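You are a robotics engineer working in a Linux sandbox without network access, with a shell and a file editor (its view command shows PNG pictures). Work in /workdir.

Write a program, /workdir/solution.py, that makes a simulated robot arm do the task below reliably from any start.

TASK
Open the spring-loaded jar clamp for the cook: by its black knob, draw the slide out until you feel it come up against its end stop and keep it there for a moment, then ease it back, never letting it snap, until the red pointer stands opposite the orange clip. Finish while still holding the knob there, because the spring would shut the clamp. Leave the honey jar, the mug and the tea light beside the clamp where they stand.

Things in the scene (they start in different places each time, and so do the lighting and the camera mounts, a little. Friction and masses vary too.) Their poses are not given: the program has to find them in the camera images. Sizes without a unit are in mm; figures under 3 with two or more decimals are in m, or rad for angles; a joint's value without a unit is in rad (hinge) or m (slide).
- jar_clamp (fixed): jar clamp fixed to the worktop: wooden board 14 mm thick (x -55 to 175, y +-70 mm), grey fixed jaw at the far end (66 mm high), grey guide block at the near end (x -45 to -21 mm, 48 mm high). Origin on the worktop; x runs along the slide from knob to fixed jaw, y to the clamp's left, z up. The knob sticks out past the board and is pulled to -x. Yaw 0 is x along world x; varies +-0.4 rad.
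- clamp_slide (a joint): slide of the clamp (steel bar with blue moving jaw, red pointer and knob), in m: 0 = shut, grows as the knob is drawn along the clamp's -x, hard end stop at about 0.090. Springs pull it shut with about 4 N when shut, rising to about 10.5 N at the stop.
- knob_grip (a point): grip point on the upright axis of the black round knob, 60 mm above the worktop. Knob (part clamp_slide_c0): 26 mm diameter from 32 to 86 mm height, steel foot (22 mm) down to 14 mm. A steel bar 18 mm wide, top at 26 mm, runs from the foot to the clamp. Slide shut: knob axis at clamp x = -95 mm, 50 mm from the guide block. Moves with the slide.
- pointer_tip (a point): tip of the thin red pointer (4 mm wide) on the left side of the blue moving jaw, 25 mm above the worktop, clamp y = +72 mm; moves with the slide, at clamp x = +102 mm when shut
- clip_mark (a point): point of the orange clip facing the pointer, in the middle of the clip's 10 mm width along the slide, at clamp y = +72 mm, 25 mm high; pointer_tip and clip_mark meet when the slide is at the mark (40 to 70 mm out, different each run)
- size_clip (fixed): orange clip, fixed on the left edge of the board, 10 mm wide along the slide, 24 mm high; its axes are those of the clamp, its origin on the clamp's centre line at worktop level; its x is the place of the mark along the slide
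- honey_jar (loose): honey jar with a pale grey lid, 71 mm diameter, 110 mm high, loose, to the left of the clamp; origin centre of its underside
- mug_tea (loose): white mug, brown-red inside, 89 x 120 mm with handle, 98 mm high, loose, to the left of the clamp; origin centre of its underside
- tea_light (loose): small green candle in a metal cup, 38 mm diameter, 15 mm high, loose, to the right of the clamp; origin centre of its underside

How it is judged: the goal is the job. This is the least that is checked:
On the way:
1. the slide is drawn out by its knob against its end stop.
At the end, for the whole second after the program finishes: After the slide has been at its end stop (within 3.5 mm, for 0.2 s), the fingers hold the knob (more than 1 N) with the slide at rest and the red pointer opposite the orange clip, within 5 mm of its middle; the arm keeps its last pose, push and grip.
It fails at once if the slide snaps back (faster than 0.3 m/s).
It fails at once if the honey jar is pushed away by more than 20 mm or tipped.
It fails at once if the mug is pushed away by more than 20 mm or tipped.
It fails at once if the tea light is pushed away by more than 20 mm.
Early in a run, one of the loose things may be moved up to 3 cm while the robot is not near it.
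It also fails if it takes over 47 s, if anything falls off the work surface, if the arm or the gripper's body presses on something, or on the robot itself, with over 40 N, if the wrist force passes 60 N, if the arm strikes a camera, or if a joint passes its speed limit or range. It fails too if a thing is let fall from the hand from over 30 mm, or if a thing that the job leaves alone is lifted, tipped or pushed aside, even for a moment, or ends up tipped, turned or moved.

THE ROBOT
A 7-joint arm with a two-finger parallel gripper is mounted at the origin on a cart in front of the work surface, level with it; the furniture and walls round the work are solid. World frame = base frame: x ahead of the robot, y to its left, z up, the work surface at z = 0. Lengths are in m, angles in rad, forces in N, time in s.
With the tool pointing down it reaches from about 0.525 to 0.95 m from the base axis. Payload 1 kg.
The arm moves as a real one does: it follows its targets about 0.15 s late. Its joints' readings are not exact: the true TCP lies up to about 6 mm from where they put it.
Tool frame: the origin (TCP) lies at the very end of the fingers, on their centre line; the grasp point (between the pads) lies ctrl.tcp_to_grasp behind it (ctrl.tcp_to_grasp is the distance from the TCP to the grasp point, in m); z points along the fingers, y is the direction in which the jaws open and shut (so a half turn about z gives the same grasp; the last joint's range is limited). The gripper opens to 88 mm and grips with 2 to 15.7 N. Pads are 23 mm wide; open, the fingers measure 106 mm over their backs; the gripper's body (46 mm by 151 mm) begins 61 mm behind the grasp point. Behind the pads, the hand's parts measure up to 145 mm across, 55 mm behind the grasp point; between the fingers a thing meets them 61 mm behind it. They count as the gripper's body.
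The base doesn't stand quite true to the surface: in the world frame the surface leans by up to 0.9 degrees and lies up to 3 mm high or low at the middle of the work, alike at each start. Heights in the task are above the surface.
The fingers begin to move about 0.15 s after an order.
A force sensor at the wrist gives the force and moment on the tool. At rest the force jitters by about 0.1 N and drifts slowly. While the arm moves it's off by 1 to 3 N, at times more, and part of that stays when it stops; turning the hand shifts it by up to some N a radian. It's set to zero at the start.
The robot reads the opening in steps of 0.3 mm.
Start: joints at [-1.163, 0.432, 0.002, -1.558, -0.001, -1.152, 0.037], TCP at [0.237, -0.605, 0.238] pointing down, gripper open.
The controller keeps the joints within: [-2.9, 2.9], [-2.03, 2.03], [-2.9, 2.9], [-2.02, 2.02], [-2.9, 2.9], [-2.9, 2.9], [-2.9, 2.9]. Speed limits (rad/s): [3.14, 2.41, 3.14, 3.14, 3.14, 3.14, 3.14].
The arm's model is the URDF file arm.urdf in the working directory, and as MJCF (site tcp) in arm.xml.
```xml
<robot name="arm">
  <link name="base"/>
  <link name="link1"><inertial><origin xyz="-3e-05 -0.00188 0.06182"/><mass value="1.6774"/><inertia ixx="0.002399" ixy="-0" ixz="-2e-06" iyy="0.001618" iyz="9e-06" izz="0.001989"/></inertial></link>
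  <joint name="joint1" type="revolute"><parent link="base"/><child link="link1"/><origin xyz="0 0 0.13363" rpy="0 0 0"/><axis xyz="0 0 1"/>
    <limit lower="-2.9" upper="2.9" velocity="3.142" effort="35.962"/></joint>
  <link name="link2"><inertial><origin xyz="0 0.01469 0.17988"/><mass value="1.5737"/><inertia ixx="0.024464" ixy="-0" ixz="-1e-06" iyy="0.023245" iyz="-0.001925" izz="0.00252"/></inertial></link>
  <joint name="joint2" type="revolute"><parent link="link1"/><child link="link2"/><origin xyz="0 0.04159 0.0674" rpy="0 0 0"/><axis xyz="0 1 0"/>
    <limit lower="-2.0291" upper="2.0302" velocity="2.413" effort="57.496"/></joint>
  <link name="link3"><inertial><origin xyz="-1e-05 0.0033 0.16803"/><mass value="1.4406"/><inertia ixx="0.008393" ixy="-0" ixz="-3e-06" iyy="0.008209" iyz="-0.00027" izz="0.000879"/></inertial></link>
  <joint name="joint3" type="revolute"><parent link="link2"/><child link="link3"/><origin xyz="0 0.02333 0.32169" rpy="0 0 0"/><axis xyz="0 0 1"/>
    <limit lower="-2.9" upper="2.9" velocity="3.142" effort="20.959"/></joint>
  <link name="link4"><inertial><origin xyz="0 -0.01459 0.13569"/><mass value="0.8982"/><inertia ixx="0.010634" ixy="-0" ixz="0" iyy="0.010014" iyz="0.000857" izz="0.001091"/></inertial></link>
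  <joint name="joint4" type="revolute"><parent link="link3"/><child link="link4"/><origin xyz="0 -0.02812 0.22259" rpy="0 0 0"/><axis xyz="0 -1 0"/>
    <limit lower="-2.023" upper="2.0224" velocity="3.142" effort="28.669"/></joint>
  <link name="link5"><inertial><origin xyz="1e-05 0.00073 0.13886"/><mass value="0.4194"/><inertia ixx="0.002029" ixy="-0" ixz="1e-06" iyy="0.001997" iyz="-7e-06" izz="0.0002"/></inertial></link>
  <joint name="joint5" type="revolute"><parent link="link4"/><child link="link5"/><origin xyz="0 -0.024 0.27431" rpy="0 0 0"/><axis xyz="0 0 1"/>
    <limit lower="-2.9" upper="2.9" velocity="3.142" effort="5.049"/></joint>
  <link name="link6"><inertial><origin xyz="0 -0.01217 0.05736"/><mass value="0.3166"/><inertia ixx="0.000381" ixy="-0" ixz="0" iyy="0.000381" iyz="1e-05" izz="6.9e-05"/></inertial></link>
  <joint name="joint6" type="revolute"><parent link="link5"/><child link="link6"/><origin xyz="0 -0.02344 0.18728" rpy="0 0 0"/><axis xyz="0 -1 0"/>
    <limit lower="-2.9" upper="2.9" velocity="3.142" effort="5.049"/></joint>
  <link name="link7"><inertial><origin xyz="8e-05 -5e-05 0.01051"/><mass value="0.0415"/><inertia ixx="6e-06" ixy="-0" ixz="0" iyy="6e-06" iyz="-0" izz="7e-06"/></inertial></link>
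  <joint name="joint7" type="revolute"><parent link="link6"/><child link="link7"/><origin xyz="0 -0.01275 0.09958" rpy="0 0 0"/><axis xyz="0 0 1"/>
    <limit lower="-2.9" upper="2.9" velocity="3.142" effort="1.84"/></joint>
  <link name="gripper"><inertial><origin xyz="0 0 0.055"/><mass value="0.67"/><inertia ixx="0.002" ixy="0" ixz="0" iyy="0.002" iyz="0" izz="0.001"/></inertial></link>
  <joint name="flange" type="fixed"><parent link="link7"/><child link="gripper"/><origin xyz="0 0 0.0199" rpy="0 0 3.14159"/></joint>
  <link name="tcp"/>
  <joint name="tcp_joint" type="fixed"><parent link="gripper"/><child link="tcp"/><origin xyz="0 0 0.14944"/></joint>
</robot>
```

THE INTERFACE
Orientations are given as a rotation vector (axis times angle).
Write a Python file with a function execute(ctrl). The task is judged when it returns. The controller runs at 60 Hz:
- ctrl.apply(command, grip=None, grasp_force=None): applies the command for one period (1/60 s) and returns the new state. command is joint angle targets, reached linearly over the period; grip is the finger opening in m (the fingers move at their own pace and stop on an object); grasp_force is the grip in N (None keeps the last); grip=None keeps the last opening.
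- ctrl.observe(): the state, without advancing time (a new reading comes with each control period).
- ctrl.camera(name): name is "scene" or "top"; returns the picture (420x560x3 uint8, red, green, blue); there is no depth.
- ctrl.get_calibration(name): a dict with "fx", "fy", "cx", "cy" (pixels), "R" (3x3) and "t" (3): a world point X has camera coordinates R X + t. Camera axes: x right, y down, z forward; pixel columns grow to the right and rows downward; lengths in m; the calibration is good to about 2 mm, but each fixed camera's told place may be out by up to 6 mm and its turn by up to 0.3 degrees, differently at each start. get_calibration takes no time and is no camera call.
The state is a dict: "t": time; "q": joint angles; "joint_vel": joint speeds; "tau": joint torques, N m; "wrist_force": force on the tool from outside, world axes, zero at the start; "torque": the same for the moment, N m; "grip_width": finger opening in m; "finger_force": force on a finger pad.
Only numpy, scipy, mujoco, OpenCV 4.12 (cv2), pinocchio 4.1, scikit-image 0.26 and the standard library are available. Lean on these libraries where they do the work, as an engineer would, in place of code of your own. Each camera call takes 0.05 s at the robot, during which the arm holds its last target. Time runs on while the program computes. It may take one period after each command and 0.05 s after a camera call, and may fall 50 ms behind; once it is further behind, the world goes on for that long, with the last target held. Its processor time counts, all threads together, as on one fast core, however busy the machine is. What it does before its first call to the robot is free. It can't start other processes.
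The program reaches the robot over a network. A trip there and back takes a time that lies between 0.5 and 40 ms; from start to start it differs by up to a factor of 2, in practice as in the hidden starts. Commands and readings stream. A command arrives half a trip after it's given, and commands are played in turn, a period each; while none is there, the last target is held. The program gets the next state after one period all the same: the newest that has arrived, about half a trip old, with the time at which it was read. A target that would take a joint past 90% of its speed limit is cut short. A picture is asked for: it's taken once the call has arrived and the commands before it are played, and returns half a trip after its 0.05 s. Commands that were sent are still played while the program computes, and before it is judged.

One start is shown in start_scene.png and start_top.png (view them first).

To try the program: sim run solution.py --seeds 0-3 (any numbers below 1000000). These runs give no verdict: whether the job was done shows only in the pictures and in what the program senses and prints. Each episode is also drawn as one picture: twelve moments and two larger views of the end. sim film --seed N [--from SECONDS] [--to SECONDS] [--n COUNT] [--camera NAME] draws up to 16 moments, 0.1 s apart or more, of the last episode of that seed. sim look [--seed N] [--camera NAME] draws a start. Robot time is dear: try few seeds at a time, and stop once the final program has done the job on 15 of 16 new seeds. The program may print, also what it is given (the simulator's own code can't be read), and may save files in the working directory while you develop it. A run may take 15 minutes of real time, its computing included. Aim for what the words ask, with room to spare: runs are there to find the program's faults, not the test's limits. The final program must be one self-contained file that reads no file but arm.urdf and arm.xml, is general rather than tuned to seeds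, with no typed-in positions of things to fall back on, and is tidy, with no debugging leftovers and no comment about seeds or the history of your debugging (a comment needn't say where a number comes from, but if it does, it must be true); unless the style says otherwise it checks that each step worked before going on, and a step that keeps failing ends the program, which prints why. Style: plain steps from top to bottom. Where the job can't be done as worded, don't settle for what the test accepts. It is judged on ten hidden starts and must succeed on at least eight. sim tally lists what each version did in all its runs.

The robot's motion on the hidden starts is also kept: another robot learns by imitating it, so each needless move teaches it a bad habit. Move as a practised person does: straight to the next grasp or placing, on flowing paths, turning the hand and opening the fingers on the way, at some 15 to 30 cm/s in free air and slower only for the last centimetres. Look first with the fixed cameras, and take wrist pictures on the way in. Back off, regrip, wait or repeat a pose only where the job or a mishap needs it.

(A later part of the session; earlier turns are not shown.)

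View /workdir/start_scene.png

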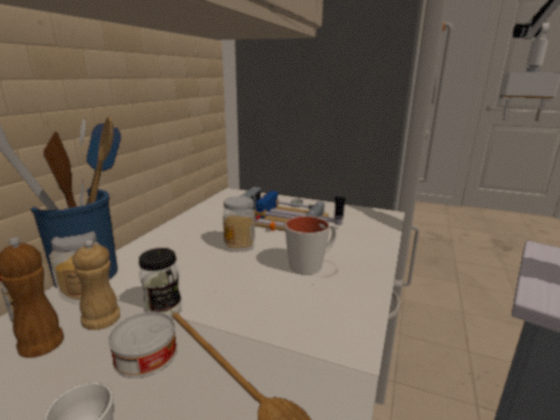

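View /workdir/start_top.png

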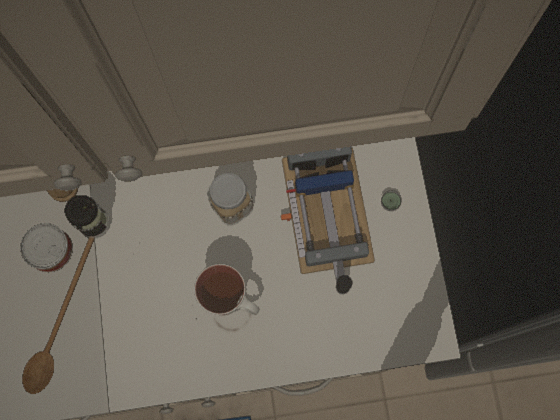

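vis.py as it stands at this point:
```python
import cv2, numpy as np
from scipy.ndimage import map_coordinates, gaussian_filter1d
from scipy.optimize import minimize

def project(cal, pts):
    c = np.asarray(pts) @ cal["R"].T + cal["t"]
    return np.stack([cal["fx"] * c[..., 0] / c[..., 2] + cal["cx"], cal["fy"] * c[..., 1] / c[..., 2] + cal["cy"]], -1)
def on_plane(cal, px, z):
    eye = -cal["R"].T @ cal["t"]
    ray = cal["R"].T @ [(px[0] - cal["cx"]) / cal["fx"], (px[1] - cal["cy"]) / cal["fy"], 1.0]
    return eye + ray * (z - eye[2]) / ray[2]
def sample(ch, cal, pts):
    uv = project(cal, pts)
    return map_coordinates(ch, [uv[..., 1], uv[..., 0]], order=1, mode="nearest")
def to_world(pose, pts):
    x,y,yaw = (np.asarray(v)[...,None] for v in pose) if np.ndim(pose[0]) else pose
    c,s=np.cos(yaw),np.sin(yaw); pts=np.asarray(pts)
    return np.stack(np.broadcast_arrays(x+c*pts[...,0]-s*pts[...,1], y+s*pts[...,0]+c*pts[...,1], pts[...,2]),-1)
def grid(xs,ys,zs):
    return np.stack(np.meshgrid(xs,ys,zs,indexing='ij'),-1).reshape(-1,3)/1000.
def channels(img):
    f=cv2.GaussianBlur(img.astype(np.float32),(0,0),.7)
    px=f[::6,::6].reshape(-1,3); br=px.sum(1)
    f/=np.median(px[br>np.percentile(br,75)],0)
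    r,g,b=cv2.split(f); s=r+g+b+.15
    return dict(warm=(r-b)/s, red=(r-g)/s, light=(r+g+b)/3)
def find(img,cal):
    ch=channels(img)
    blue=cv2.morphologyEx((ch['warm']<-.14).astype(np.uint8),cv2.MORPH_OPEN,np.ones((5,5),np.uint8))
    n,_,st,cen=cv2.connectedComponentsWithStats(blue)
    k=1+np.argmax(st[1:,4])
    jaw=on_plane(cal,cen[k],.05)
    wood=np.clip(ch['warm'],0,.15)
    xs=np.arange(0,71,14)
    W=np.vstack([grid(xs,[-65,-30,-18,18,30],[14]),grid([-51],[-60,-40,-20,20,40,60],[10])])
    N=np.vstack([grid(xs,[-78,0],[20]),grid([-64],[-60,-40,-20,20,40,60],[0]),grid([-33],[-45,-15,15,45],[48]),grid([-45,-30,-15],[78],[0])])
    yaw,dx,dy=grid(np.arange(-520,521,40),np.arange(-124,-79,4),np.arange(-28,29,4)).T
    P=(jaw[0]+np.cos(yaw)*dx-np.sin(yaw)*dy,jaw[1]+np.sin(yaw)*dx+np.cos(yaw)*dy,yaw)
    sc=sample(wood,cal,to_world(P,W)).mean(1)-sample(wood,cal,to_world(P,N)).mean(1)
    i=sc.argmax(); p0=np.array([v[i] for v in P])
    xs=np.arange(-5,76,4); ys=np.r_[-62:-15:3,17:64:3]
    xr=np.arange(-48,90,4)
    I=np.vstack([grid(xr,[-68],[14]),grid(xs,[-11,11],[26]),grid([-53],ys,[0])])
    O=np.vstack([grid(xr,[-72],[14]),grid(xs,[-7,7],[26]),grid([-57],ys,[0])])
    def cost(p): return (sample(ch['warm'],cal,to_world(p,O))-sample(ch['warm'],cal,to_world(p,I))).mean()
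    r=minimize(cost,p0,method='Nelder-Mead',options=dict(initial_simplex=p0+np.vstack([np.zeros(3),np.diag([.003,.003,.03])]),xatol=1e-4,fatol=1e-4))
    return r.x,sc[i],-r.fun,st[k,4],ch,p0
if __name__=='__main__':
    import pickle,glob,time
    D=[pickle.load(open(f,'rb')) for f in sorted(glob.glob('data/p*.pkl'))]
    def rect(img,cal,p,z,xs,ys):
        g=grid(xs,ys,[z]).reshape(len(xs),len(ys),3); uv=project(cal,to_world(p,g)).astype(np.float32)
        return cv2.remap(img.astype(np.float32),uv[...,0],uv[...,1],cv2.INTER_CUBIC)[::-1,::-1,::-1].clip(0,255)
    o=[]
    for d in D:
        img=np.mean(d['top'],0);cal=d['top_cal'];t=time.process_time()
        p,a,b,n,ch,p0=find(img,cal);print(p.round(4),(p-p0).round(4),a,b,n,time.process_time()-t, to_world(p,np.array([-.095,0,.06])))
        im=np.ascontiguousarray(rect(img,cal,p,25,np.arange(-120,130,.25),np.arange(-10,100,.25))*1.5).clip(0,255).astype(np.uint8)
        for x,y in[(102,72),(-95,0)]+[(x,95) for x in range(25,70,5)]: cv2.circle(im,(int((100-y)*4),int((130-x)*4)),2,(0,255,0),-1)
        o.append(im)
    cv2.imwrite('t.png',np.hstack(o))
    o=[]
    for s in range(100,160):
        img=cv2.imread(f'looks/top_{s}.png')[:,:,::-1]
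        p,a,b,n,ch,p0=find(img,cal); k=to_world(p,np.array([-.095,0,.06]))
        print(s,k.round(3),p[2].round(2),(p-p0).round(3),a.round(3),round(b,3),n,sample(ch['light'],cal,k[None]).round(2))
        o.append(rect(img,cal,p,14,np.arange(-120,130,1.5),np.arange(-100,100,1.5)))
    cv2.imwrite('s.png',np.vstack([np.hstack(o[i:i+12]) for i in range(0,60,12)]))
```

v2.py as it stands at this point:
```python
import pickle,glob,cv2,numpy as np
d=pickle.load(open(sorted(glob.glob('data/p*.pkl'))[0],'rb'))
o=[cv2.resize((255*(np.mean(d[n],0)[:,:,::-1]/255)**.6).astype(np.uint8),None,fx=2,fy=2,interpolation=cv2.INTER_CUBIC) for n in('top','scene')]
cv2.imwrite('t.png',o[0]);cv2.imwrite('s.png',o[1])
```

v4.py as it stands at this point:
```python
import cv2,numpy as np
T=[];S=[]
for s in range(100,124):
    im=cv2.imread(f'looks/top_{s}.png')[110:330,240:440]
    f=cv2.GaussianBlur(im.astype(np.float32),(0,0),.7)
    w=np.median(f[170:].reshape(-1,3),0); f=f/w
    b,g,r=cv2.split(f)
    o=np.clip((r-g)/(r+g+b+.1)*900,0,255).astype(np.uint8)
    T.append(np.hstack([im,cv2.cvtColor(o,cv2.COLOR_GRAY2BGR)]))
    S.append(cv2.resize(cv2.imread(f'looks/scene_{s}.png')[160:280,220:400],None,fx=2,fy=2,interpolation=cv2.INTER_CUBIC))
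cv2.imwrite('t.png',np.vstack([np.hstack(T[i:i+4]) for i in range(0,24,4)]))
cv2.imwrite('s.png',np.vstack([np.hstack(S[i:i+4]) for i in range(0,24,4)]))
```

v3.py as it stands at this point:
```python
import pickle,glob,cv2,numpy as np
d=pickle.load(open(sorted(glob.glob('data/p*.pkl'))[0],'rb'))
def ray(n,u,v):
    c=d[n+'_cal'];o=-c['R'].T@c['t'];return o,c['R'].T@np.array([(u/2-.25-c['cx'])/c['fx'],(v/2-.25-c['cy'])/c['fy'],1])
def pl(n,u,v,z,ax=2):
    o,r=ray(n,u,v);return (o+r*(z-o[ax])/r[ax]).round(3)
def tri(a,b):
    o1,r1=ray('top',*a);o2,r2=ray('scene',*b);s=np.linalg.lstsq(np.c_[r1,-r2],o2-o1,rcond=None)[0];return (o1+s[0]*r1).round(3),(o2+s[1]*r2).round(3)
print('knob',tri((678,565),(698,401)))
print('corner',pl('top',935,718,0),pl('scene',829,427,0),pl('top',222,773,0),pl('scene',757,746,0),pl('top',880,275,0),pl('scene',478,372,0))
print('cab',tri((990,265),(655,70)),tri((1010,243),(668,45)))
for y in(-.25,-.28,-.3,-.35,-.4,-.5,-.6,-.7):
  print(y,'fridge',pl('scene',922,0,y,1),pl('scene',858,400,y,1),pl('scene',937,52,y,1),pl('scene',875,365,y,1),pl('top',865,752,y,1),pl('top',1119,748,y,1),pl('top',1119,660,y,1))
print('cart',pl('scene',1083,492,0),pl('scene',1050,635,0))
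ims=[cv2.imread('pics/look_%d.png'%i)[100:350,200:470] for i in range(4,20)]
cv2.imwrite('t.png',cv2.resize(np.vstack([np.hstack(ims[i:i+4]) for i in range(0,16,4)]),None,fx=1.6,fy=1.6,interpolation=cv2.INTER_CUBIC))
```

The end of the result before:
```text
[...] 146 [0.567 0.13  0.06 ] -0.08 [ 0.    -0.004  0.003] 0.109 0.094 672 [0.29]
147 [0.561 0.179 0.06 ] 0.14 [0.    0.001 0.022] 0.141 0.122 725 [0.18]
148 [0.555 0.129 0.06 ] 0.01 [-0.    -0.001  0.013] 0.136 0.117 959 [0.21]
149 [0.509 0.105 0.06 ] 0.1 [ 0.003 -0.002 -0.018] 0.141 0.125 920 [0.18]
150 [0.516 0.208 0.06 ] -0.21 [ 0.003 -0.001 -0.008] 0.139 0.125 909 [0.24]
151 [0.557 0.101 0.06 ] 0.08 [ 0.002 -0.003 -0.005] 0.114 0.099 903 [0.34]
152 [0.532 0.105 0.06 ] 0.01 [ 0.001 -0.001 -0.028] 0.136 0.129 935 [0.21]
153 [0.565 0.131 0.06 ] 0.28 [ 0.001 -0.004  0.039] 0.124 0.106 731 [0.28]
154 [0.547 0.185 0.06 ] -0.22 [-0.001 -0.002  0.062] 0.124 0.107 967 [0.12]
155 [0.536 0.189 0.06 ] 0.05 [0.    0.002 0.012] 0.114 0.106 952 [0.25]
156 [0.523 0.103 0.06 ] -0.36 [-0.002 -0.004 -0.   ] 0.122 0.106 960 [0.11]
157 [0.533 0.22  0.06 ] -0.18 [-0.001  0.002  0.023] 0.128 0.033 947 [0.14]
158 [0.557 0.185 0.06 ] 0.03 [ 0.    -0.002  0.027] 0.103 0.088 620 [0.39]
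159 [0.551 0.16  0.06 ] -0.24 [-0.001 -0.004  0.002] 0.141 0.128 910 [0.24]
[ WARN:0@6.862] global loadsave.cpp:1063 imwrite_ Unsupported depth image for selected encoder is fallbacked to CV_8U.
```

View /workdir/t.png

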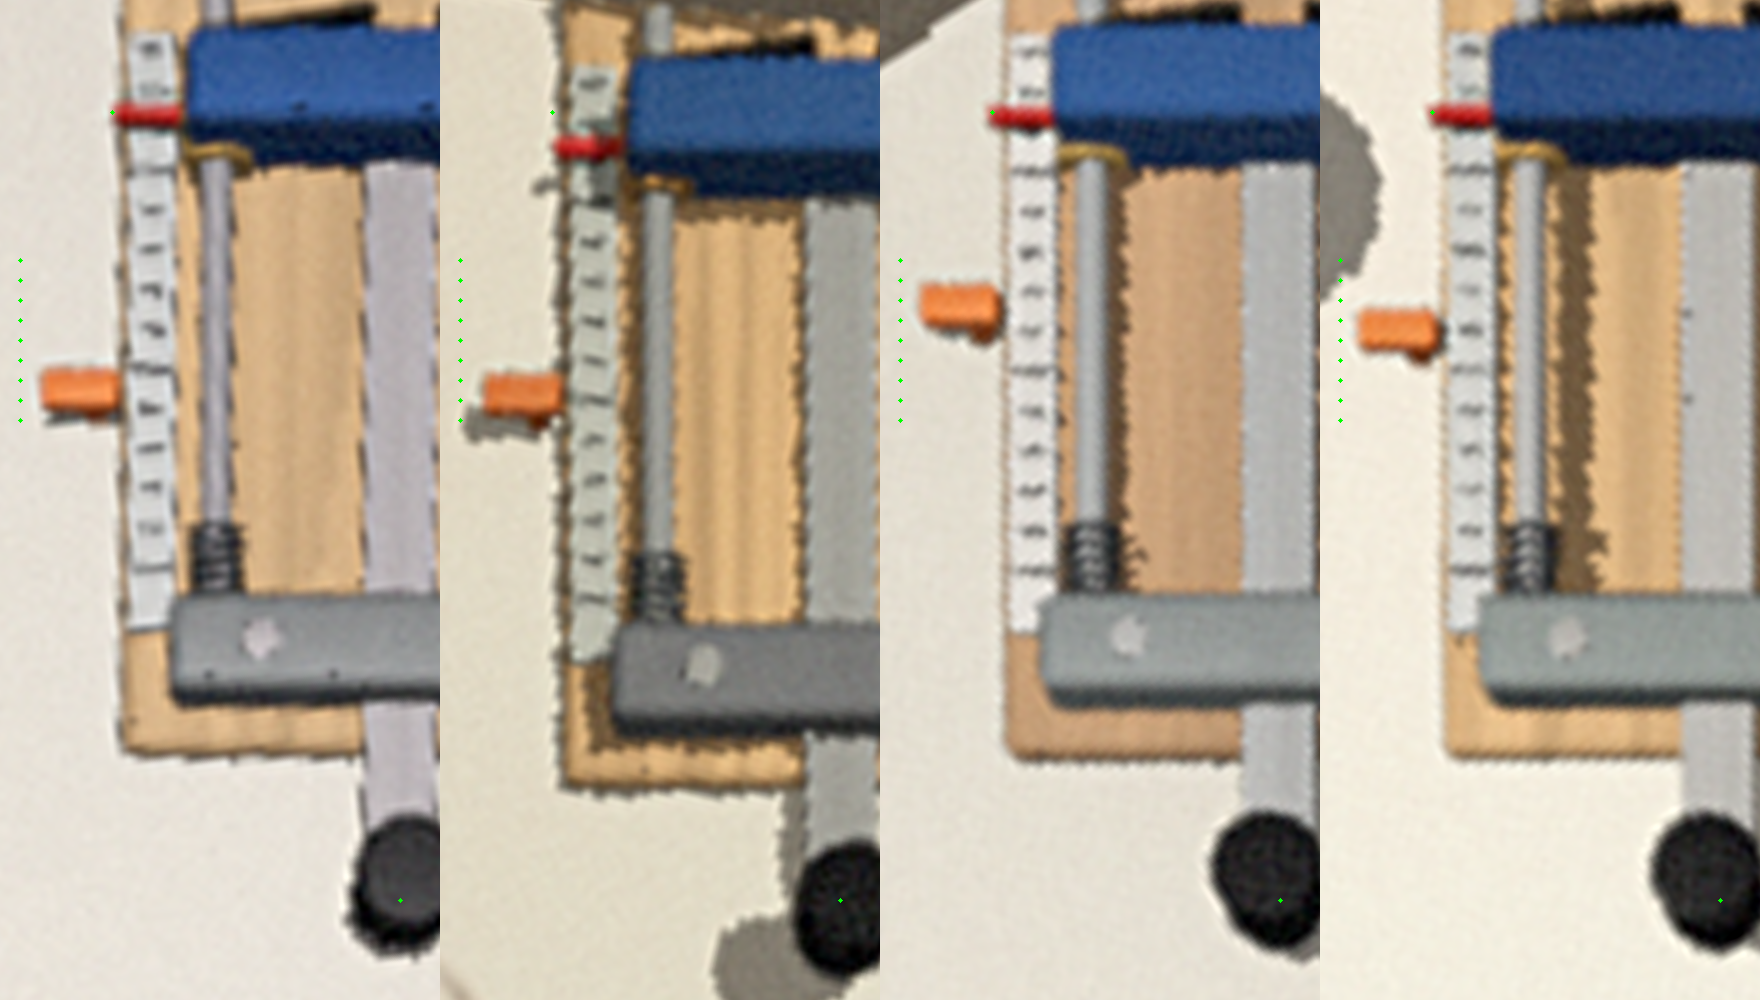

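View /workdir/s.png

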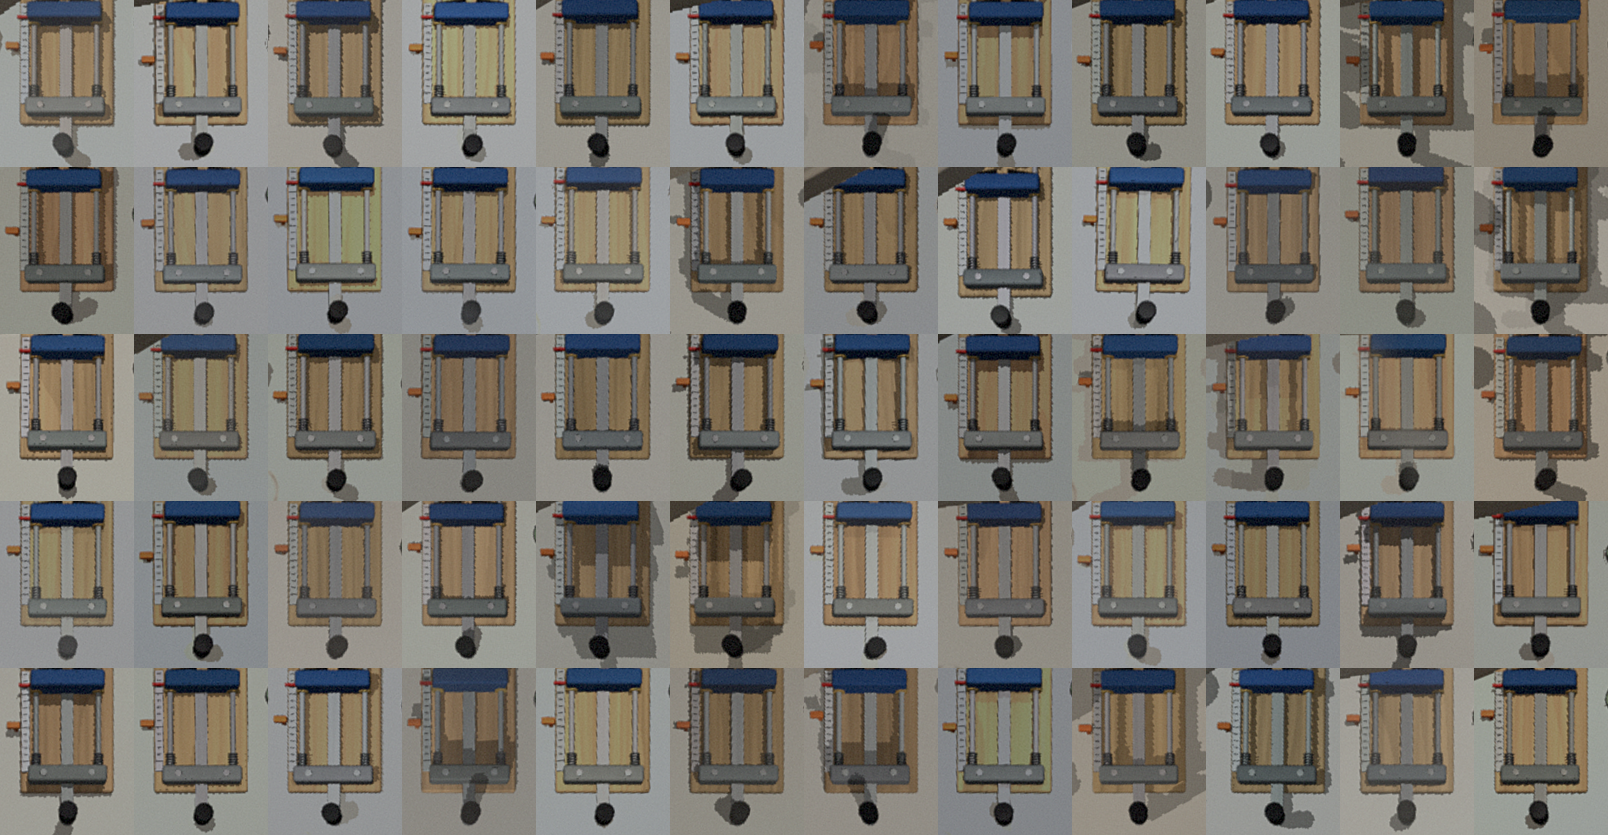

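```bash
cd /workdir; cat > solution.py <<'E'
"""Open the jar clamp: draw the slide to its end stop, then ease it back to the orange clip."""
import cv2
import mujoco
import numpy as np
from scipy.interpolate import CubicSpline
from scipy.ndimage import map_coordinates
from scipy.optimize import minimize
from scipy.spatial.transform import Rotation

DT = 1 / 60

# The clamp, in its own frame (m).
KNOB = np.array([-0.095, 0.0, 0.060])
POINTER_SHUT = 0.102
STROKE = 0.090

# The hand.
OPENING = 0.070
GRIP_FORCE = 15.7
ELBOW_BEND = 1.95        # the most that joint 4 is planned to bend
OVERTRAVEL = 0.015       # how far past the nominal stroke the hand may feel for the stop


class StepFailed(Exception):
    pass


# ---------------------------------------------------------------- pictures

class Picture:
    """A camera picture as white-balanced colour channels that can be read at world points."""

    def __init__(self, image, calibration):
        self.cal = calibration
        rgb = cv2.GaussianBlur(image.astype(np.float32), (0, 0), 0.7)
        pixels = rgb[::6, ::6].reshape(-1, 3)
        brightness = pixels.sum(1)
        white = np.median(pixels[brightness >= np.percentile(brightness, 75)], axis=0)
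        r, g, b = cv2.split(rgb / white)
        total = r + g + b + 0.15
        self.warmth, self.redness, self.light = (r - b) / total, (r - g) / total, total / 3
        self.eye = -self.cal["R"].T @ self.cal["t"]

    def read(self, channel, points):
        cal = self.cal
        x, y, z = np.moveaxis(points @ cal["R"].T + cal["t"], -1, 0)
        rows, cols = cal["fy"] * y / z + cal["cy"], cal["fx"] * x / z + cal["cx"]
        return map_coordinates(channel, [rows, cols], order=1, mode="nearest")

    def point_at_height(self, pixel, z):
        cal = self.cal
        ray = cal["R"].T @ [(pixel[0] - cal["cx"]) / cal["fx"], (pixel[1] - cal["cy"]) / cal["fy"], 1]
        return self.eye + ray * (z - self.eye[2]) / ray[2]


def grid(xs, ys, zs):
    """All combinations of the values, given in thousandths (mm, mrad)."""
    return np.stack(np.meshgrid(xs, ys, zs, indexing="ij"), -1).reshape(-1, 3) / 1000


def to_world(pose, points):
    """Clamp-frame points in the world, for one pose (x, y, yaw) or a stack of poses."""
    x, y, yaw = (pose[:, i, None] for i in range(3)) if pose.ndim == 2 else pose
    px, py, pz = points.T
    c, s = np.cos(yaw), np.sin(yaw)
    return np.stack(np.broadcast_arrays(x + c * px - s * py, y + s * px + c * py, pz), -1)


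def find_clamp(top):
    """The clamp's pose (x, y, yaw): start at the blue jaw, then fit the board's bare wood."""
    blue = cv2.morphologyEx(np.uint8(top.warmth < -0.14), cv2.MORPH_OPEN, np.ones((5, 5), np.uint8))
    count, _, stats, centres = cv2.connectedComponentsWithStats(blue)
    if count < 2:
        raise StepFailed("the blue jaw is not in the top picture")
    jaw = top.point_at_height(centres[1 + stats[1:, cv2.CC_STAT_AREA].argmax()], 0.05)
    wood = np.clip(top.warmth, 0, 0.15)

    def contrast(poses, on_wood, off_wood):
        return (top.read(wood, to_world(poses, on_wood)).mean(-1)
                - top.read(wood, to_world(poses, off_wood)).mean(-1))

    # Coarse: patches of wood against the bar, the guide block and the worktop.
    along, across = range(0, 71, 14), [-60, -40, -20, 20, 40, 60]
    on = np.vstack([grid(along, [-65, -30, -18, 18, 30], [14]), grid([-51], across, [10])])
    off = np.vstack([grid(along, [-78, 0], [20]), grid([-64], across, [0]),
                     grid([-33], [-45, -15, 15, 45], [48]), grid([-45, -30, -15], [78], [0])])
    dx, dy, yaw = grid(range(-124, -79, 4), range(-28, 29, 4), range(-520, 521, 40)).T
    c, s = np.cos(yaw), np.sin(yaw)
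    poses = np.c_[jaw[0] + c * dx - s * dy, jaw[1] + s * dx + c * dy, yaw]
    pose = poses[contrast(poses, on, off).argmax()]

    # Fine: points 2 mm to either side of the edges of the board, the bar and the guide block.
    def edge_points(d):
        return np.vstack([grid(range(-48, 90, 6), [-70 + d], [14]),
                          grid(range(-5, 76, 6), [-9 - d, 9 + d], [26]),
                          grid([-55 + d], np.r_[-62:-15:5, 17:64:5], [0]),
                          grid([-21 + d], np.r_[-35:-13:3, 14:36:3], [48])])

    on, off = edge_points(2), edge_points(-2)
    poses = pose + grid(range(-8, 9, 2), range(-8, 9, 2), range(-75, 76, 25))
    pose = poses[contrast(poses, on, off).argmax()]
    simplex = pose + np.vstack([np.zeros(3), np.diag([0.001, 0.001, 0.01])])
    fit = minimize(lambda p: -contrast(p, on, off), pose, method="Nelder-Mead",
                   options=dict(initial_simplex=simplex, xatol=2e-4, fatol=1e-4))
    if -fit.fun < 0.05 or top.read(top.light, to_world(fit.x, KNOB[None]))[0] > 0.7:
        raise StepFailed("the clamp's board and knob do not match the top picture")
    return fit.x


def red_stripe(top, pose, x_range, ys, z):
    """Clamp x of the middle of the reddest stripe in a strip along the slide, or None."""
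    xs = np.arange(*x_range, 0.5)
    profile = top.read(top.redness, to_world(pose, grid(xs, ys, [z]))).reshape(len(xs), -1).mean(1)
    profile -= np.median(profile)
    peak = profile.argmax()
    if profile[peak] < 0.07:
        return None
    weight = np.clip(profile - 0.4 * profile[peak], 0, None) * (abs(xs - xs[peak]) < 11)
    return weight @ xs / weight.sum() / 1000


def find_clip(top, pose):
    return red_stripe(top, pose, (15, 80), range(79, 88, 2), 23)


def find_pointer(top, pose):
    return red_stripe(top, pose, (0, 112), range(61, 68, 2), 25)


def knob_from_side(scene, knob):
    """How far the knob's dark outline lies from `knob`, square to the scene camera's line of sight."""
    sight = knob - scene.eye
    side = np.array([-sight[1], sight[0], 0]) / np.hypot(*sight[:2])
    offsets = np.arange(-0.040, 0.0401, 0.0005)
    heights = np.arange(-0.015, 0.0151, 0.003)
    points = knob + offsets[:, None, None] * side + heights[:, None] * [0, 0, 1]
    profile = np.log(scene.read(scene.light, points)).mean(1)
    outline = np.r_[np.ones(8), -np.ones(8), np.zeros(28), -np.ones(8), np.ones(8)] / 16
    score = np.correlate(profile, np.r_[outline[:30], 0, outline[30:]], "valid")
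    return side * offsets[30 + score.argmax()], score.max()


# ---------------------------------------------------------------- the arm

class Arm:
    """Kinematics of the grasp point."""

    def __init__(self, tcp_to_grasp):
        self.model = mujoco.MjModel.from_xml_path("arm.xml")
        self.model.site_pos[0, 2] -= tcp_to_grasp
        self.model.site_sameframe[0] = 0
        self.data = mujoco.MjData(self.model)

    def fk(self, q):
        self.data.qpos[:] = q
        mujoco.mj_kinematics(self.model, self.data)
        return self.data.site_xpos[0].copy(), self.data.site_xmat[0].reshape(3, 3).copy()

    def ik(self, position, rotation, q):
        """Joint angles near q for a pose, with joint 3 left as it is so that the elbow stays up."""
        q, jac = np.array(q, float), np.zeros((6, 7))
        for _ in range(40):
            p, r = self.fk(q)
            error = np.r_[position - p, Rotation.from_matrix(rotation @ r.T).as_rotvec()]
            if np.linalg.norm(error) < 1e-5:
                return q
            mujoco.mj_comPos(self.model, self.data)
            mujoco.mj_jacSite(self.model, self.data, jac[:3], jac[3:], 0)
            jac[:, 2] = 0
            step = jac.T @ np.linalg.solve(jac @ jac.T + 1e-5 * np.eye(6), error)
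            q += step * min(1, 0.4 / abs(step).max())
        raise StepFailed(f"the arm cannot reach {position.round(3)}")


def hand_rotation(yaw, tilt):
    """Jaws square to the direction `yaw`, fingers down and tilted back towards the robot."""
    return Rotation.from_euler("ZY", [yaw, np.pi + tilt]).as_matrix()
E
cat > t1.py <<'E'
from solution import *
import pickle,glob,time
D=[pickle.load(open(f,'rb')) for f in sorted(glob.glob('data/p*.pkl'))]
for d in D:
  for i in range(2):
    t=time.process_time();top=Picture(d['top'][i],d['top_cal']);p=find_clamp(top);k=to_world(p,KNOB)
    print(p.round(4),find_clip(top,p),find_pointer(top,p),knob_from_side(Picture(d['scene'][i],d['scene_cal']),k),time.process_time()-t)
  print('corner')
o=[]
for s in range(100,160):
    top=Picture(cv2.imread(f'looks/top_{s}.png')[:,:,::-1],d['top_cal']);p=find_clamp(top)
    o.append((round(find_clip(top,p)*1e3,1),round((find_pointer(top,p) or 0)*1e3,1)))
print(np.array(o).T)
a=Arm(.0115);print(a.fk([-1.163, 0.432, 0.002, -1.558, -0.001, -1.152, 0.037]),hand_rotation(-1.163,0))
E
python t1.py
```

```text
[0.626  0.0965 0.0676] 0.033174150122335655 0.1015127457558549 (array([0.00359377, 0.00175636, 0.        ]), np.float64(0.7551994419191033)) 0.16566866700000005
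[0.626  0.0965 0.0683] 0.0331887642826636 0.10150572919236409 (array([0.00359379, 0.00175632, 0.        ]), np.float64(0.7665420251432806)) 0.114346968
corner
[0.6418 0.2015 0.357 ] 0.03964266091945805 0.10132127557802942 (array([0.00218429, 0.0012161 , 0.        ]), np.float64(0.7650191372958943)) 0.09432752499999997
[0.6418 0.2015 0.3569] 0.03969308348322723 0.10125668175217215 (array([0.00174742, 0.0009729 , 0.        ]), np.float64(0.7703589513257612)) 0.10310693800000004
corner
[ 0.6569  0.1044 -0.3897] 0.05470815894125141 0.10137513647623862 (array([-0.00729871, -0.00435647, -0.        ]), np.float64(0.4390658298507333)) 0.09186113999999979
[ 0.6568  0.1044 -0.3902] 0.0547801449670618 0.10144077418036145 (array([-0.00729862, -0.00435662, -0.        ]), np.float64(0.4336603847332299)) 0.09219703499999987
corner
[ 0.6396  0.1098 -0.3305] 0.0485615464017718 0.1015585912961538 (array([-0.00433351, -0.00249413, -0.        ]), np.float64(0.7529931222088635)) 0.10237803000000012
[ 0.6396  0.1098 -0.331 ] 0.048464635160681016 0.10164045390413512 (array([-0.00433337, -0.00249438, -0.        ]), np.float64(0.7666644733399153)) 0.08912026100000014
corner
[[ 59.4  38.   52.1  55.8  42.9  42.5  59.6  44.5  38.   49.2  37.6  55.7
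   33.   44.2  49.2  31.2  47.4  45.9  45.9  53.3  47.7  47.5  56.4  36.
   49.9  34.5  35.8  41.6  33.8  55.2  53.5  32.1  57.2  48.5  40.7  37.3
   55.2  45.2  57.1  59.3  50.4  46.6  54.4  52.   39.9  57.3  58.1  53.9
   41.8  45.   51.3  46.   48.2  42.3  57.9  39.8  38.   40.6  52.5  58.4]
 [101.3 100.2 102.7 101.6 103.7 102.3 102.2 101.3 102.7 102.9 101.6 104.9
  101.7 102.  103.6 102.7 104.6 101.4   0.  101.6 103.1 100.  103.6 102.3
  101.2 103.5 105.3 104.3 103.9 103.9 103.1 101.  103.6 102.  104.2 101.1
  101.8 103.8 102.7 101.6 103.9 101.7 103.4 101.9 103.2 102.5 101.6 103.4
  100.9 102.3 101.9 104.  104.5 102.3 101.9 104.9 100.9 101.7 101.2 100. ]]
(array([ 0.23697092, -0.60522634,  0.24996416]), array([[ 3.64431463e-01, -9.31230184e-01, -2.31750283e-04],
       [-9.31230125e-01, -3.64431526e-01,  3.42432190e-04],
       [-4.03340300e-04,  9.10197811e-05, -9.99999915e-01]])) [[-3.96587327e-01  9.17997000e-01  4.85679401e-17]
 [ 9.17997000e-01  3.96587327e-01 -1.12422209e-16]
 [-1.22464680e-16  0.00000000e+00 -1.00000000e+00]]
```

```bash
cd /workdir; python - <<'E'
s=open('solution.py').read()
s=s.replace('Rotation.from_euler("ZY", [yaw, np.pi + tilt])','Rotation.from_euler("ZYX", [yaw, tilt, np.pi])')
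s=s.replace('''

class StepFailed''','''
# The fridge stands between the start and the worktop: the hand passes it drawn in and raised.
FRIDGE_BYPASS = np.array([0.29, -0.17, 0.37])
TRAVEL_SPEED = 0.29


class StepFailed''',1)
s+='''

def ramp_times(distance, speed_limit, acceleration):
    """Times at the stations `distance` of a move from rest to rest under a speed limit per station."""
    v2, ds = np.square(speed_limit), np.diff(distance)
    v2[[0, -1]] = 0
    for i in range(len(ds)):
        v2[i + 1] = min(v2[i + 1], v2[i] + 2 * acceleration * ds[i])
    for i in reversed(range(len(ds))):
        v2[i] = min(v2[i], v2[i + 1] + 2 * acceleration * ds[i])
    v = np.sqrt(v2)
    return np.r_[0, np.cumsum(2 * ds / (v[1:] + v[:-1]))]


def plan_reach(arm, q_start, grip_point, yaw):
    """One flowing move round the fridge and down onto the knob: joint targets and the hand's rotation."""
    pull = -np.array([np.cos(yaw), np.sin(yaw), 0])
    bypass_yaw = np.arctan2(FRIDGE_BYPASS[1], FRIDGE_BYPASS[0])
    q_bypass = arm.ik(FRIDGE_BYPASS, hand_rotation(bypass_yaw, 0.15), q_start)

    # The end stop is too near the base for an upright hand: tilt it as little as will do.
    q = q_bypass
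    for tilt in np.arange(0.2, 0.8, 0.02):
        rotation = hand_rotation(yaw, tilt)
        q = arm.ik(grip_point + (STROKE + OVERTRAVEL) * pull, rotation, q)
        if abs(q[3]) < ELBOW_BEND:
            break
    else:
        raise StepFailed("the end stop is too near the base")
    q_grip = arm.ik(grip_point, rotation, q)
    q_near = arm.ik(grip_point + [0, 0, 0.04] + 0.017 * pull, rotation, q_grip)
    q_above = arm.ik(grip_point + [0, 0, 0.10] + 0.045 * pull, rotation, q_near)

    knots = np.array([q_start, q_bypass, q_above, q_near, q_grip])
    chords = np.linalg.norm(np.diff([arm.fk(k)[0] for k in knots], axis=0), axis=1)
    spline = CubicSpline(np.r_[0, np.cumsum(chords)], knots, bc_type="natural")
    u = np.linspace(0, chords.sum(), 300)
    points = np.array([arm.fk(k)[0] for k in spline(u)])
    distance = np.r_[0, np.cumsum(np.linalg.norm(np.diff(points, axis=0), axis=1))]
    limit = np.minimum(TRAVEL_SPEED, 0.05 + 2.5 * (distance[-1] - distance))
    times = ramp_times(distance, limit, 0.6)
    return spline(np.interp(np.arange(DT, times[-1] + DT, DT), times, u)), rotation
'''
open('solution.py','w').write(s)
E
cat > t2.py <<'E'
from solution import *
import time
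a=Arm(.0115);q0=np.array([-1.163, 0.432, 0.002, -1.558, -0.001, -1.152, 0.037])
def clear(P):
    n=P@[.966,.26,0];m=P@[-.26,.966,0]
    box=lambda n0,m0:np.hypot(np.maximum(n0-n,0),np.maximum(m-m0,0))
    return np.minimum(box(.355,-.275),box(.315,-.30))
img=np.full((900,1500,3),255,np.uint8)
px=lambda x,y:(int(300-y*1000*.6),int(750-x*1000*.8*.75))
for k,yaw in[((.53,.09),.07),((.50,.07),.4),((.5,.07),0.1),((.51,.2),-.4),((.59,.07),-.4),((.59,.22),.4),((.51,.2),.4)]:
    t=time.process_time();Q,R=plan_reach(a,q0,np.r_[k,.058],yaw);t=time.process_time()-t
    c=[];cab=[]
    for q in Q:
        p,r=a.fk(q);H=p+grid([-23,23],[-76,0,76],[-61,-140])@r.T
        c.append([clear(H).min(),clear(a.data.xpos[4:]).min()-.05])
        w=a.data.xpos[6];cab.append(np.hypot(max(.64-w@[.966,.26,0],0),max(.467-w[2],0))-.05)
        cv2.circle(img,px(p[0],p[1]),1,(0,0,0));cv2.circle(img,(int(900+np.hypot(*p[:2])*800),int(700-p[2]*800)),1,(0,0,255))
    print(k,yaw,'T',round(len(Q)/60,2),'tilt',np.arccos(-R[2,2]).round(2),'clr',np.min(c,0).round(3),round(min(cab),3),'q4',Q[:,3].min().round(2),'q2',Q[:,1].min().round(2),'vmax',(abs(np.diff(Q,axis=0)).max(0)*60).round(2),round(t,3))
cv2.imwrite('t.png',img)
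E
python t2.py
```

View /workdir/t.png

```text
(0.53, 0.09) 0.07 T 4.05 tilt 0.54 clr [0.015 0.003] 0.012 q4 -1.96 q2 -0.15 vmax [0.81 0.53 0.   0.29 0.06 0.33 0.05] 0.022
(0.5, 0.07) 0.4 T 3.93 tilt 0.76 clr [ 0.003 -0.003] 0.023 q4 -1.96 q2 -0.16 vmax [0.92 0.61 0.   0.28 0.15 0.32 0.23] 0.025
(0.5, 0.07) 0.1 T 3.97 tilt 0.7 clr [ 0.011 -0.002] 0.026 q4 -1.96 q2 -0.16 vmax [0.8  0.59 0.   0.29 0.04 0.3  0.02] 0.023
(0.51, 0.2) -0.4 T 4.4 tilt 0.44 clr [0.035 0.011] 0.021 q4 -1.96 q2 -0.13 vmax [0.73 0.52 0.   0.29 0.21 0.36 0.44] 0.015
(0.59, 0.07) -0.4 T 4.18 tilt 0.24 clr [0.023 0.009] 0.01 q4 -1.96 q2 -0.14 vmax [0.79 0.5  0.   0.28 0.11 0.38 0.42] 0.009
(0.59, 0.22) 0.4 T 4.45 tilt 0.2 clr [0.026 0.011] -0.014 q4 -1.96 q2 -0.13 vmax [0.87 0.48 0.   0.28 0.01 0.35 0.05] 0.008
(0.51, 0.2) 0.4 T 4.27 tilt 0.5 clr [0.032 0.011] 0.008 q4 -1.96 q2 -0.14 vmax [0.86 0.51 0.   0.29 0.01 0.33 0.04] 0.016
```

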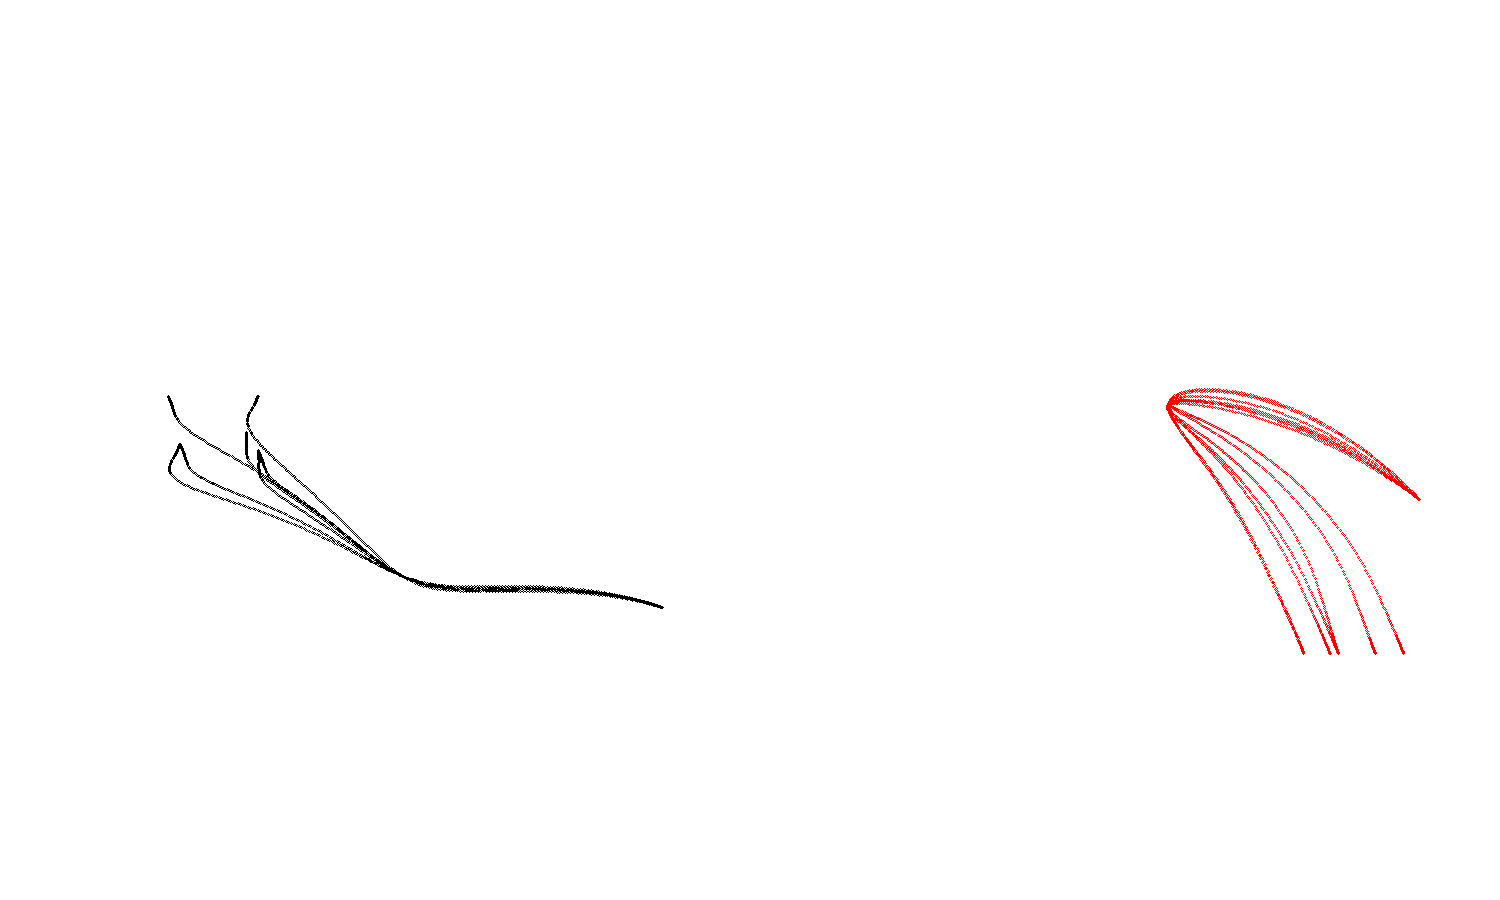

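```bash
cd /workdir; cat > v5.py <<'E'
exec(open('v3.py').read().split("print('knob'")[0])
nm=lambda p:(round(p@[.966,.26,0],3),round(p@[-.26,.966,0],3),p[2])
print('hinge',[nm(p) for p in tri((975,695),(813,572))])
print('door bottom',[nm(p) for p in tri((863,750),(778,817))])
for z in (-.8,-.9):print(nm(pl('top',863,750,z)),nm(pl('scene',778,817,z)))
for y in(-.2,-.22,-.25,-.28):print(y,nm(pl('top',1119,660,y,1)),nm(pl('scene',812,410,y,1)),nm(pl('scene',878,0,y,1)))
for y in(-.3,-.5,-.7,-.9):print(y,[nm(pl('scene',u,v,y,1)) for u,v in[(937,52),(875,365),(860,468),(840,580),(917,52)]])
im=cv2.imread('pics/part_0_0.png')[0:450,380:600]
cv2.imwrite('t.png',np.hstack([cv2.resize(im,None,fx=2.5,fy=2.5,interpolation=cv2.INTER_CUBIC)]))
E
python v5.py
```

View /workdir/t.png

```text
hinge [(np.float64(0.414), np.float64(-0.398), np.float64(-0.302)), (np.float64(0.381), np.float64(-0.398), np.float64(-0.302))]
door bottom [(np.float64(0.358), np.float64(-0.37), np.float64(-0.831)), (np.float64(0.367), np.float64(-0.37), np.float64(-0.831))]
(np.float64(0.359), np.float64(-0.364), np.float64(-0.8)) (np.float64(0.366), np.float64(-0.341), np.float64(-0.8))
(np.float64(0.357), np.float64(-0.383), np.float64(-0.9)) (np.float64(0.366), np.float64(-0.435), np.float64(-0.9))
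-0.2 (np.float64(0.418), np.float64(-0.32), np.float64(0.353)) (np.float64(0.421), np.float64(-0.321), np.float64(0.012)) (np.float64(0.421), np.float64(-0.321), np.float64(0.555))
-0.22 (np.float64(0.42), np.float64(-0.341), np.float64(0.296)) (np.float64(0.422), np.float64(-0.341), np.float64(0.005)) (np.float64(0.423), np.float64(-0.342), np.float64(0.559))
-0.25 (np.float64(0.423), np.float64(-0.373), np.float64(0.211)) (np.float64(0.424), np.float64(-0.373), np.float64(-0.005)) (np.float64(0.424), np.float64(-0.373), np.float64(0.565))
-0.28 (np.float64(0.426), np.float64(-0.405), np.float64(0.125)) (np.float64(0.425), np.float64(-0.404), np.float64(-0.015)) (np.float64(0.425), np.float64(-0.404), np.float64(0.571))
-0.3 [(np.float64(0.341), np.float64(-0.403), np.float64(0.506)), (np.float64(0.345), np.float64(-0.404), np.float64(0.073)), (np.float64(0.338), np.float64(-0.402), np.float64(-0.099)), (np.float64(0.336), np.float64(-0.401), np.float64(-0.308)), (np.float64(0.365), np.float64(-0.409), np.float64(0.507))]
-0.5 [(np.float64(0.335), np.float64(-0.608), np.float64(0.532)), (np.float64(0.339), np.float64(-0.609), np.float64(0.022)), (np.float64(0.331), np.float64(-0.607), np.float64(-0.179)), (np.float64(0.329), np.float64(-0.606), np.float64(-0.425)), (np.float64(0.363), np.float64(-0.616), np.float64(0.534))]
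-0.7 [(np.float64(0.328), np.float64(-0.813), np.float64(0.559)), (np.float64(0.332), np.float64(-0.815), np.float64(-0.028)), (np.float64(0.323), np.float64(-0.812), np.float64(-0.26)), (np.float64(0.32), np.float64(-0.811), np.float64(-0.543)), (np.float64(0.36), np.float64(-0.822), np.float64(0.561))]
-0.9 [(np.float64(0.32), np.float64(-1.019), np.float64(0.586)), (np.float64(0.326), np.float64(-1.02), np.float64(-0.078)), (np.float64(0.316), np.float64(-1.017), np.float64(-0.34)), (np.float64(0.313), np.float64(-1.017), np.float64(-0.661)), (np.float64(0.358), np.float64(-1.029), np.float64(0.588))]
```

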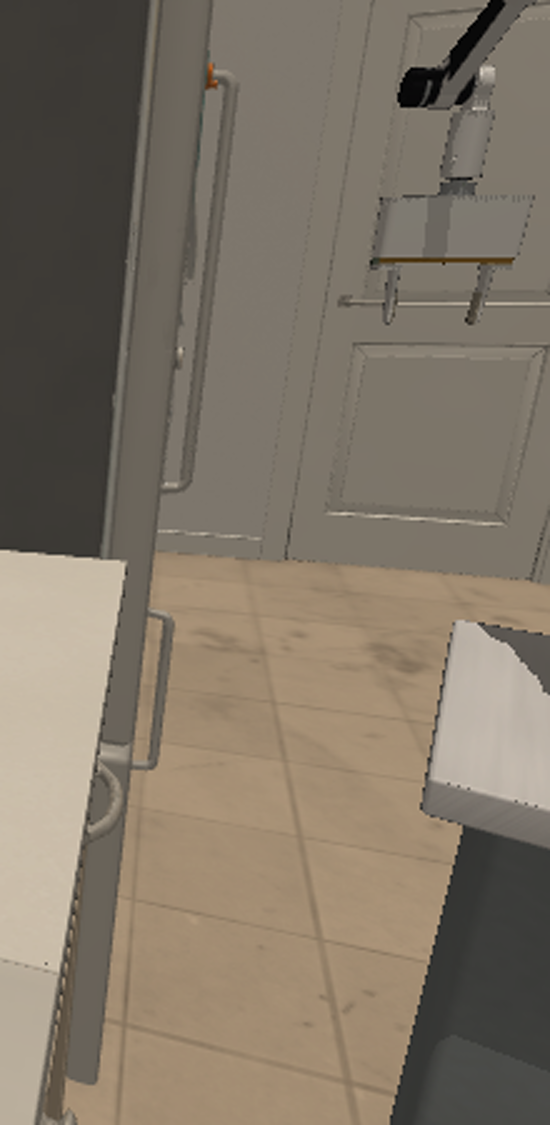

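```bash
cd /workdir; python - <<'E'
s=open('solution.py').read()
s=s.replace("[0, 0, 0.04] + 0.017 * pull","[0, 0, 0.03] + 0.025 * pull").replace("[0, 0, 0.10] + 0.045 * pull","[0, 0, 0.085] + 0.07 * pull")
s=s.replace("[0.29, -0.17, 0.37]","[0.29, -0.20, 0.34]").replace("ELBOW_BEND = 1.95","ELBOW_BEND = 1.97").replace("hand_rotation(bypass_yaw, 0.15)","hand_rotation(bypass_yaw, 0.1)")
open('solution.py','w').write(s)
s=open('t2.py').read()
s=s.replace("np.minimum(box(.355,-.275),box(.315,-.30))","box(.315,-.36)").replace("(.59,.22)","(.58,.19)").replace(".64-w",".66-w")
open('t2.py','w').write(s)
E
python t2.py
cat > exp_tail.py <<'E'

import pickle,time
def execute(ctrl):
    arm=Arm(ctrl.tcp_to_grasp); L=[]; I={}
    def pic(n,tag):
        im=ctrl.camera(n); I[tag+n]=im; I[n+'_cal']=ctrl.get_calibration(n); I[tag+n+'_q']=ctrl.observe()['q']; return Picture(im,I[n+'_cal'])
    def go(q,ph,**k):
        s=ctrl.apply(q,**k); L.append((ph,np.array(q),s)); return s
    top=pic('top','0');scene=pic('scene','0')
    pose=find_clamp(top);knob=to_world(pose,KNOB);d,sc=knob_from_side(scene,knob);knob=knob+.55*d
    clip=find_clip(top,pose);print(pose,knob,d,clip,find_pointer(top,pose))
    Q,R=plan_reach(arm,ctrl.observe()['q'],knob,pose[2]);print('tilt',np.arccos(-R[2,2]))
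    for q in Q: go(q,0,grip=OPENING)
    for i in range(40): s=go(q,1)
    off=np.zeros(7)
    for i in range(40):
        off+=.05*(q-s['q']); s=go(q+off,2)
    print('off',off)
    pic('top','1');pic('scene','1')
    for i in range(60): s=go(q+off,3,grip=0.0,grasp_force=GRIP_FORCE)
    pic('top','2');pic('scene','2')
    pull=-np.array([np.cos(pose[2]),np.sin(pose[2]),0]); x=0; f0=s['wrist_force']
    while x<.115 and -s['wrist_force']@pull<17:
        x+=DT*(.05 if x<.08 else .015); q=arm.ik(knob+x*pull,R,q); s=go(q+off,4)
    for i in range(40): s=go(q+off,5)
    print('stop',x,find_pointer(pic('top','3'),pose));pic('scene','3')
    while x>POINTER_SHUT-clip:
        x-=DT*.04; q=arm.ik(knob+x*pull,R,q); s=go(q+off,6)
    for i in range(40): s=go(q+off,7)
    t=pic('top','4');print('end',x,find_pointer(t,pose),find_clip(t,pose));pic('scene','4')
    pickle.dump(dict(L=L,I=I,pose=pose,knob=knob,R=R),open('data/e%d.pkl'%time.time_ns(),'wb'))
E
cat solution.py exp_tail.py > exp.py
```

```text
(0.53, 0.09) 0.07 T 3.92 tilt 0.5 clr [0.056 0.051] 0.067 q4 -2.02 q2 -0.12 vmax [0.76 0.58 0.   0.33 0.06 0.22 0.05] 0.022
(0.5, 0.07) 0.4 T 3.78 tilt 0.7 clr [0.056 0.05 ] 0.081 q4 -2.01 q2 -0.13 vmax [0.85 0.61 0.   0.33 0.14 0.22 0.22] 0.016
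(0.5, 0.07) 0.1 T 3.83 tilt 0.66 clr [0.058 0.051] 0.081 q4 -2.02 q2 -0.12 vmax [0.75 0.62 0.   0.33 0.04 0.2  0.02] 0.015
(0.51, 0.2) -0.4 T 4.33 tilt 0.4 clr [0.054 0.047] 0.072 q4 -2.03 q2 -0.11 vmax [0.7  0.58 0.   0.34 0.2  0.27 0.42] 0.011
(0.59, 0.07) -0.4 T 4.07 tilt 0.2 clr [0.056 0.049] 0.06 q4 -2.02 q2 -0.11 vmax [0.75 0.55 0.   0.33 0.1  0.3  0.41] 0.008
(0.58, 0.19) 0.4 T 4.18 tilt 0.2 clr [0.047 0.047] 0.05 q4 -2.02 q2 -0.11 vmax [0.82 0.54 0.   0.32 0.01 0.25 0.08] 0.008
(0.51, 0.2) 0.4 T 4.12 tilt 0.46 clr [0.051 0.049] 0.065 q4 -2.03 q2 -0.11 vmax [0.82 0.56 0.   0.33 0.01 0.23 0.04] 0.016
```

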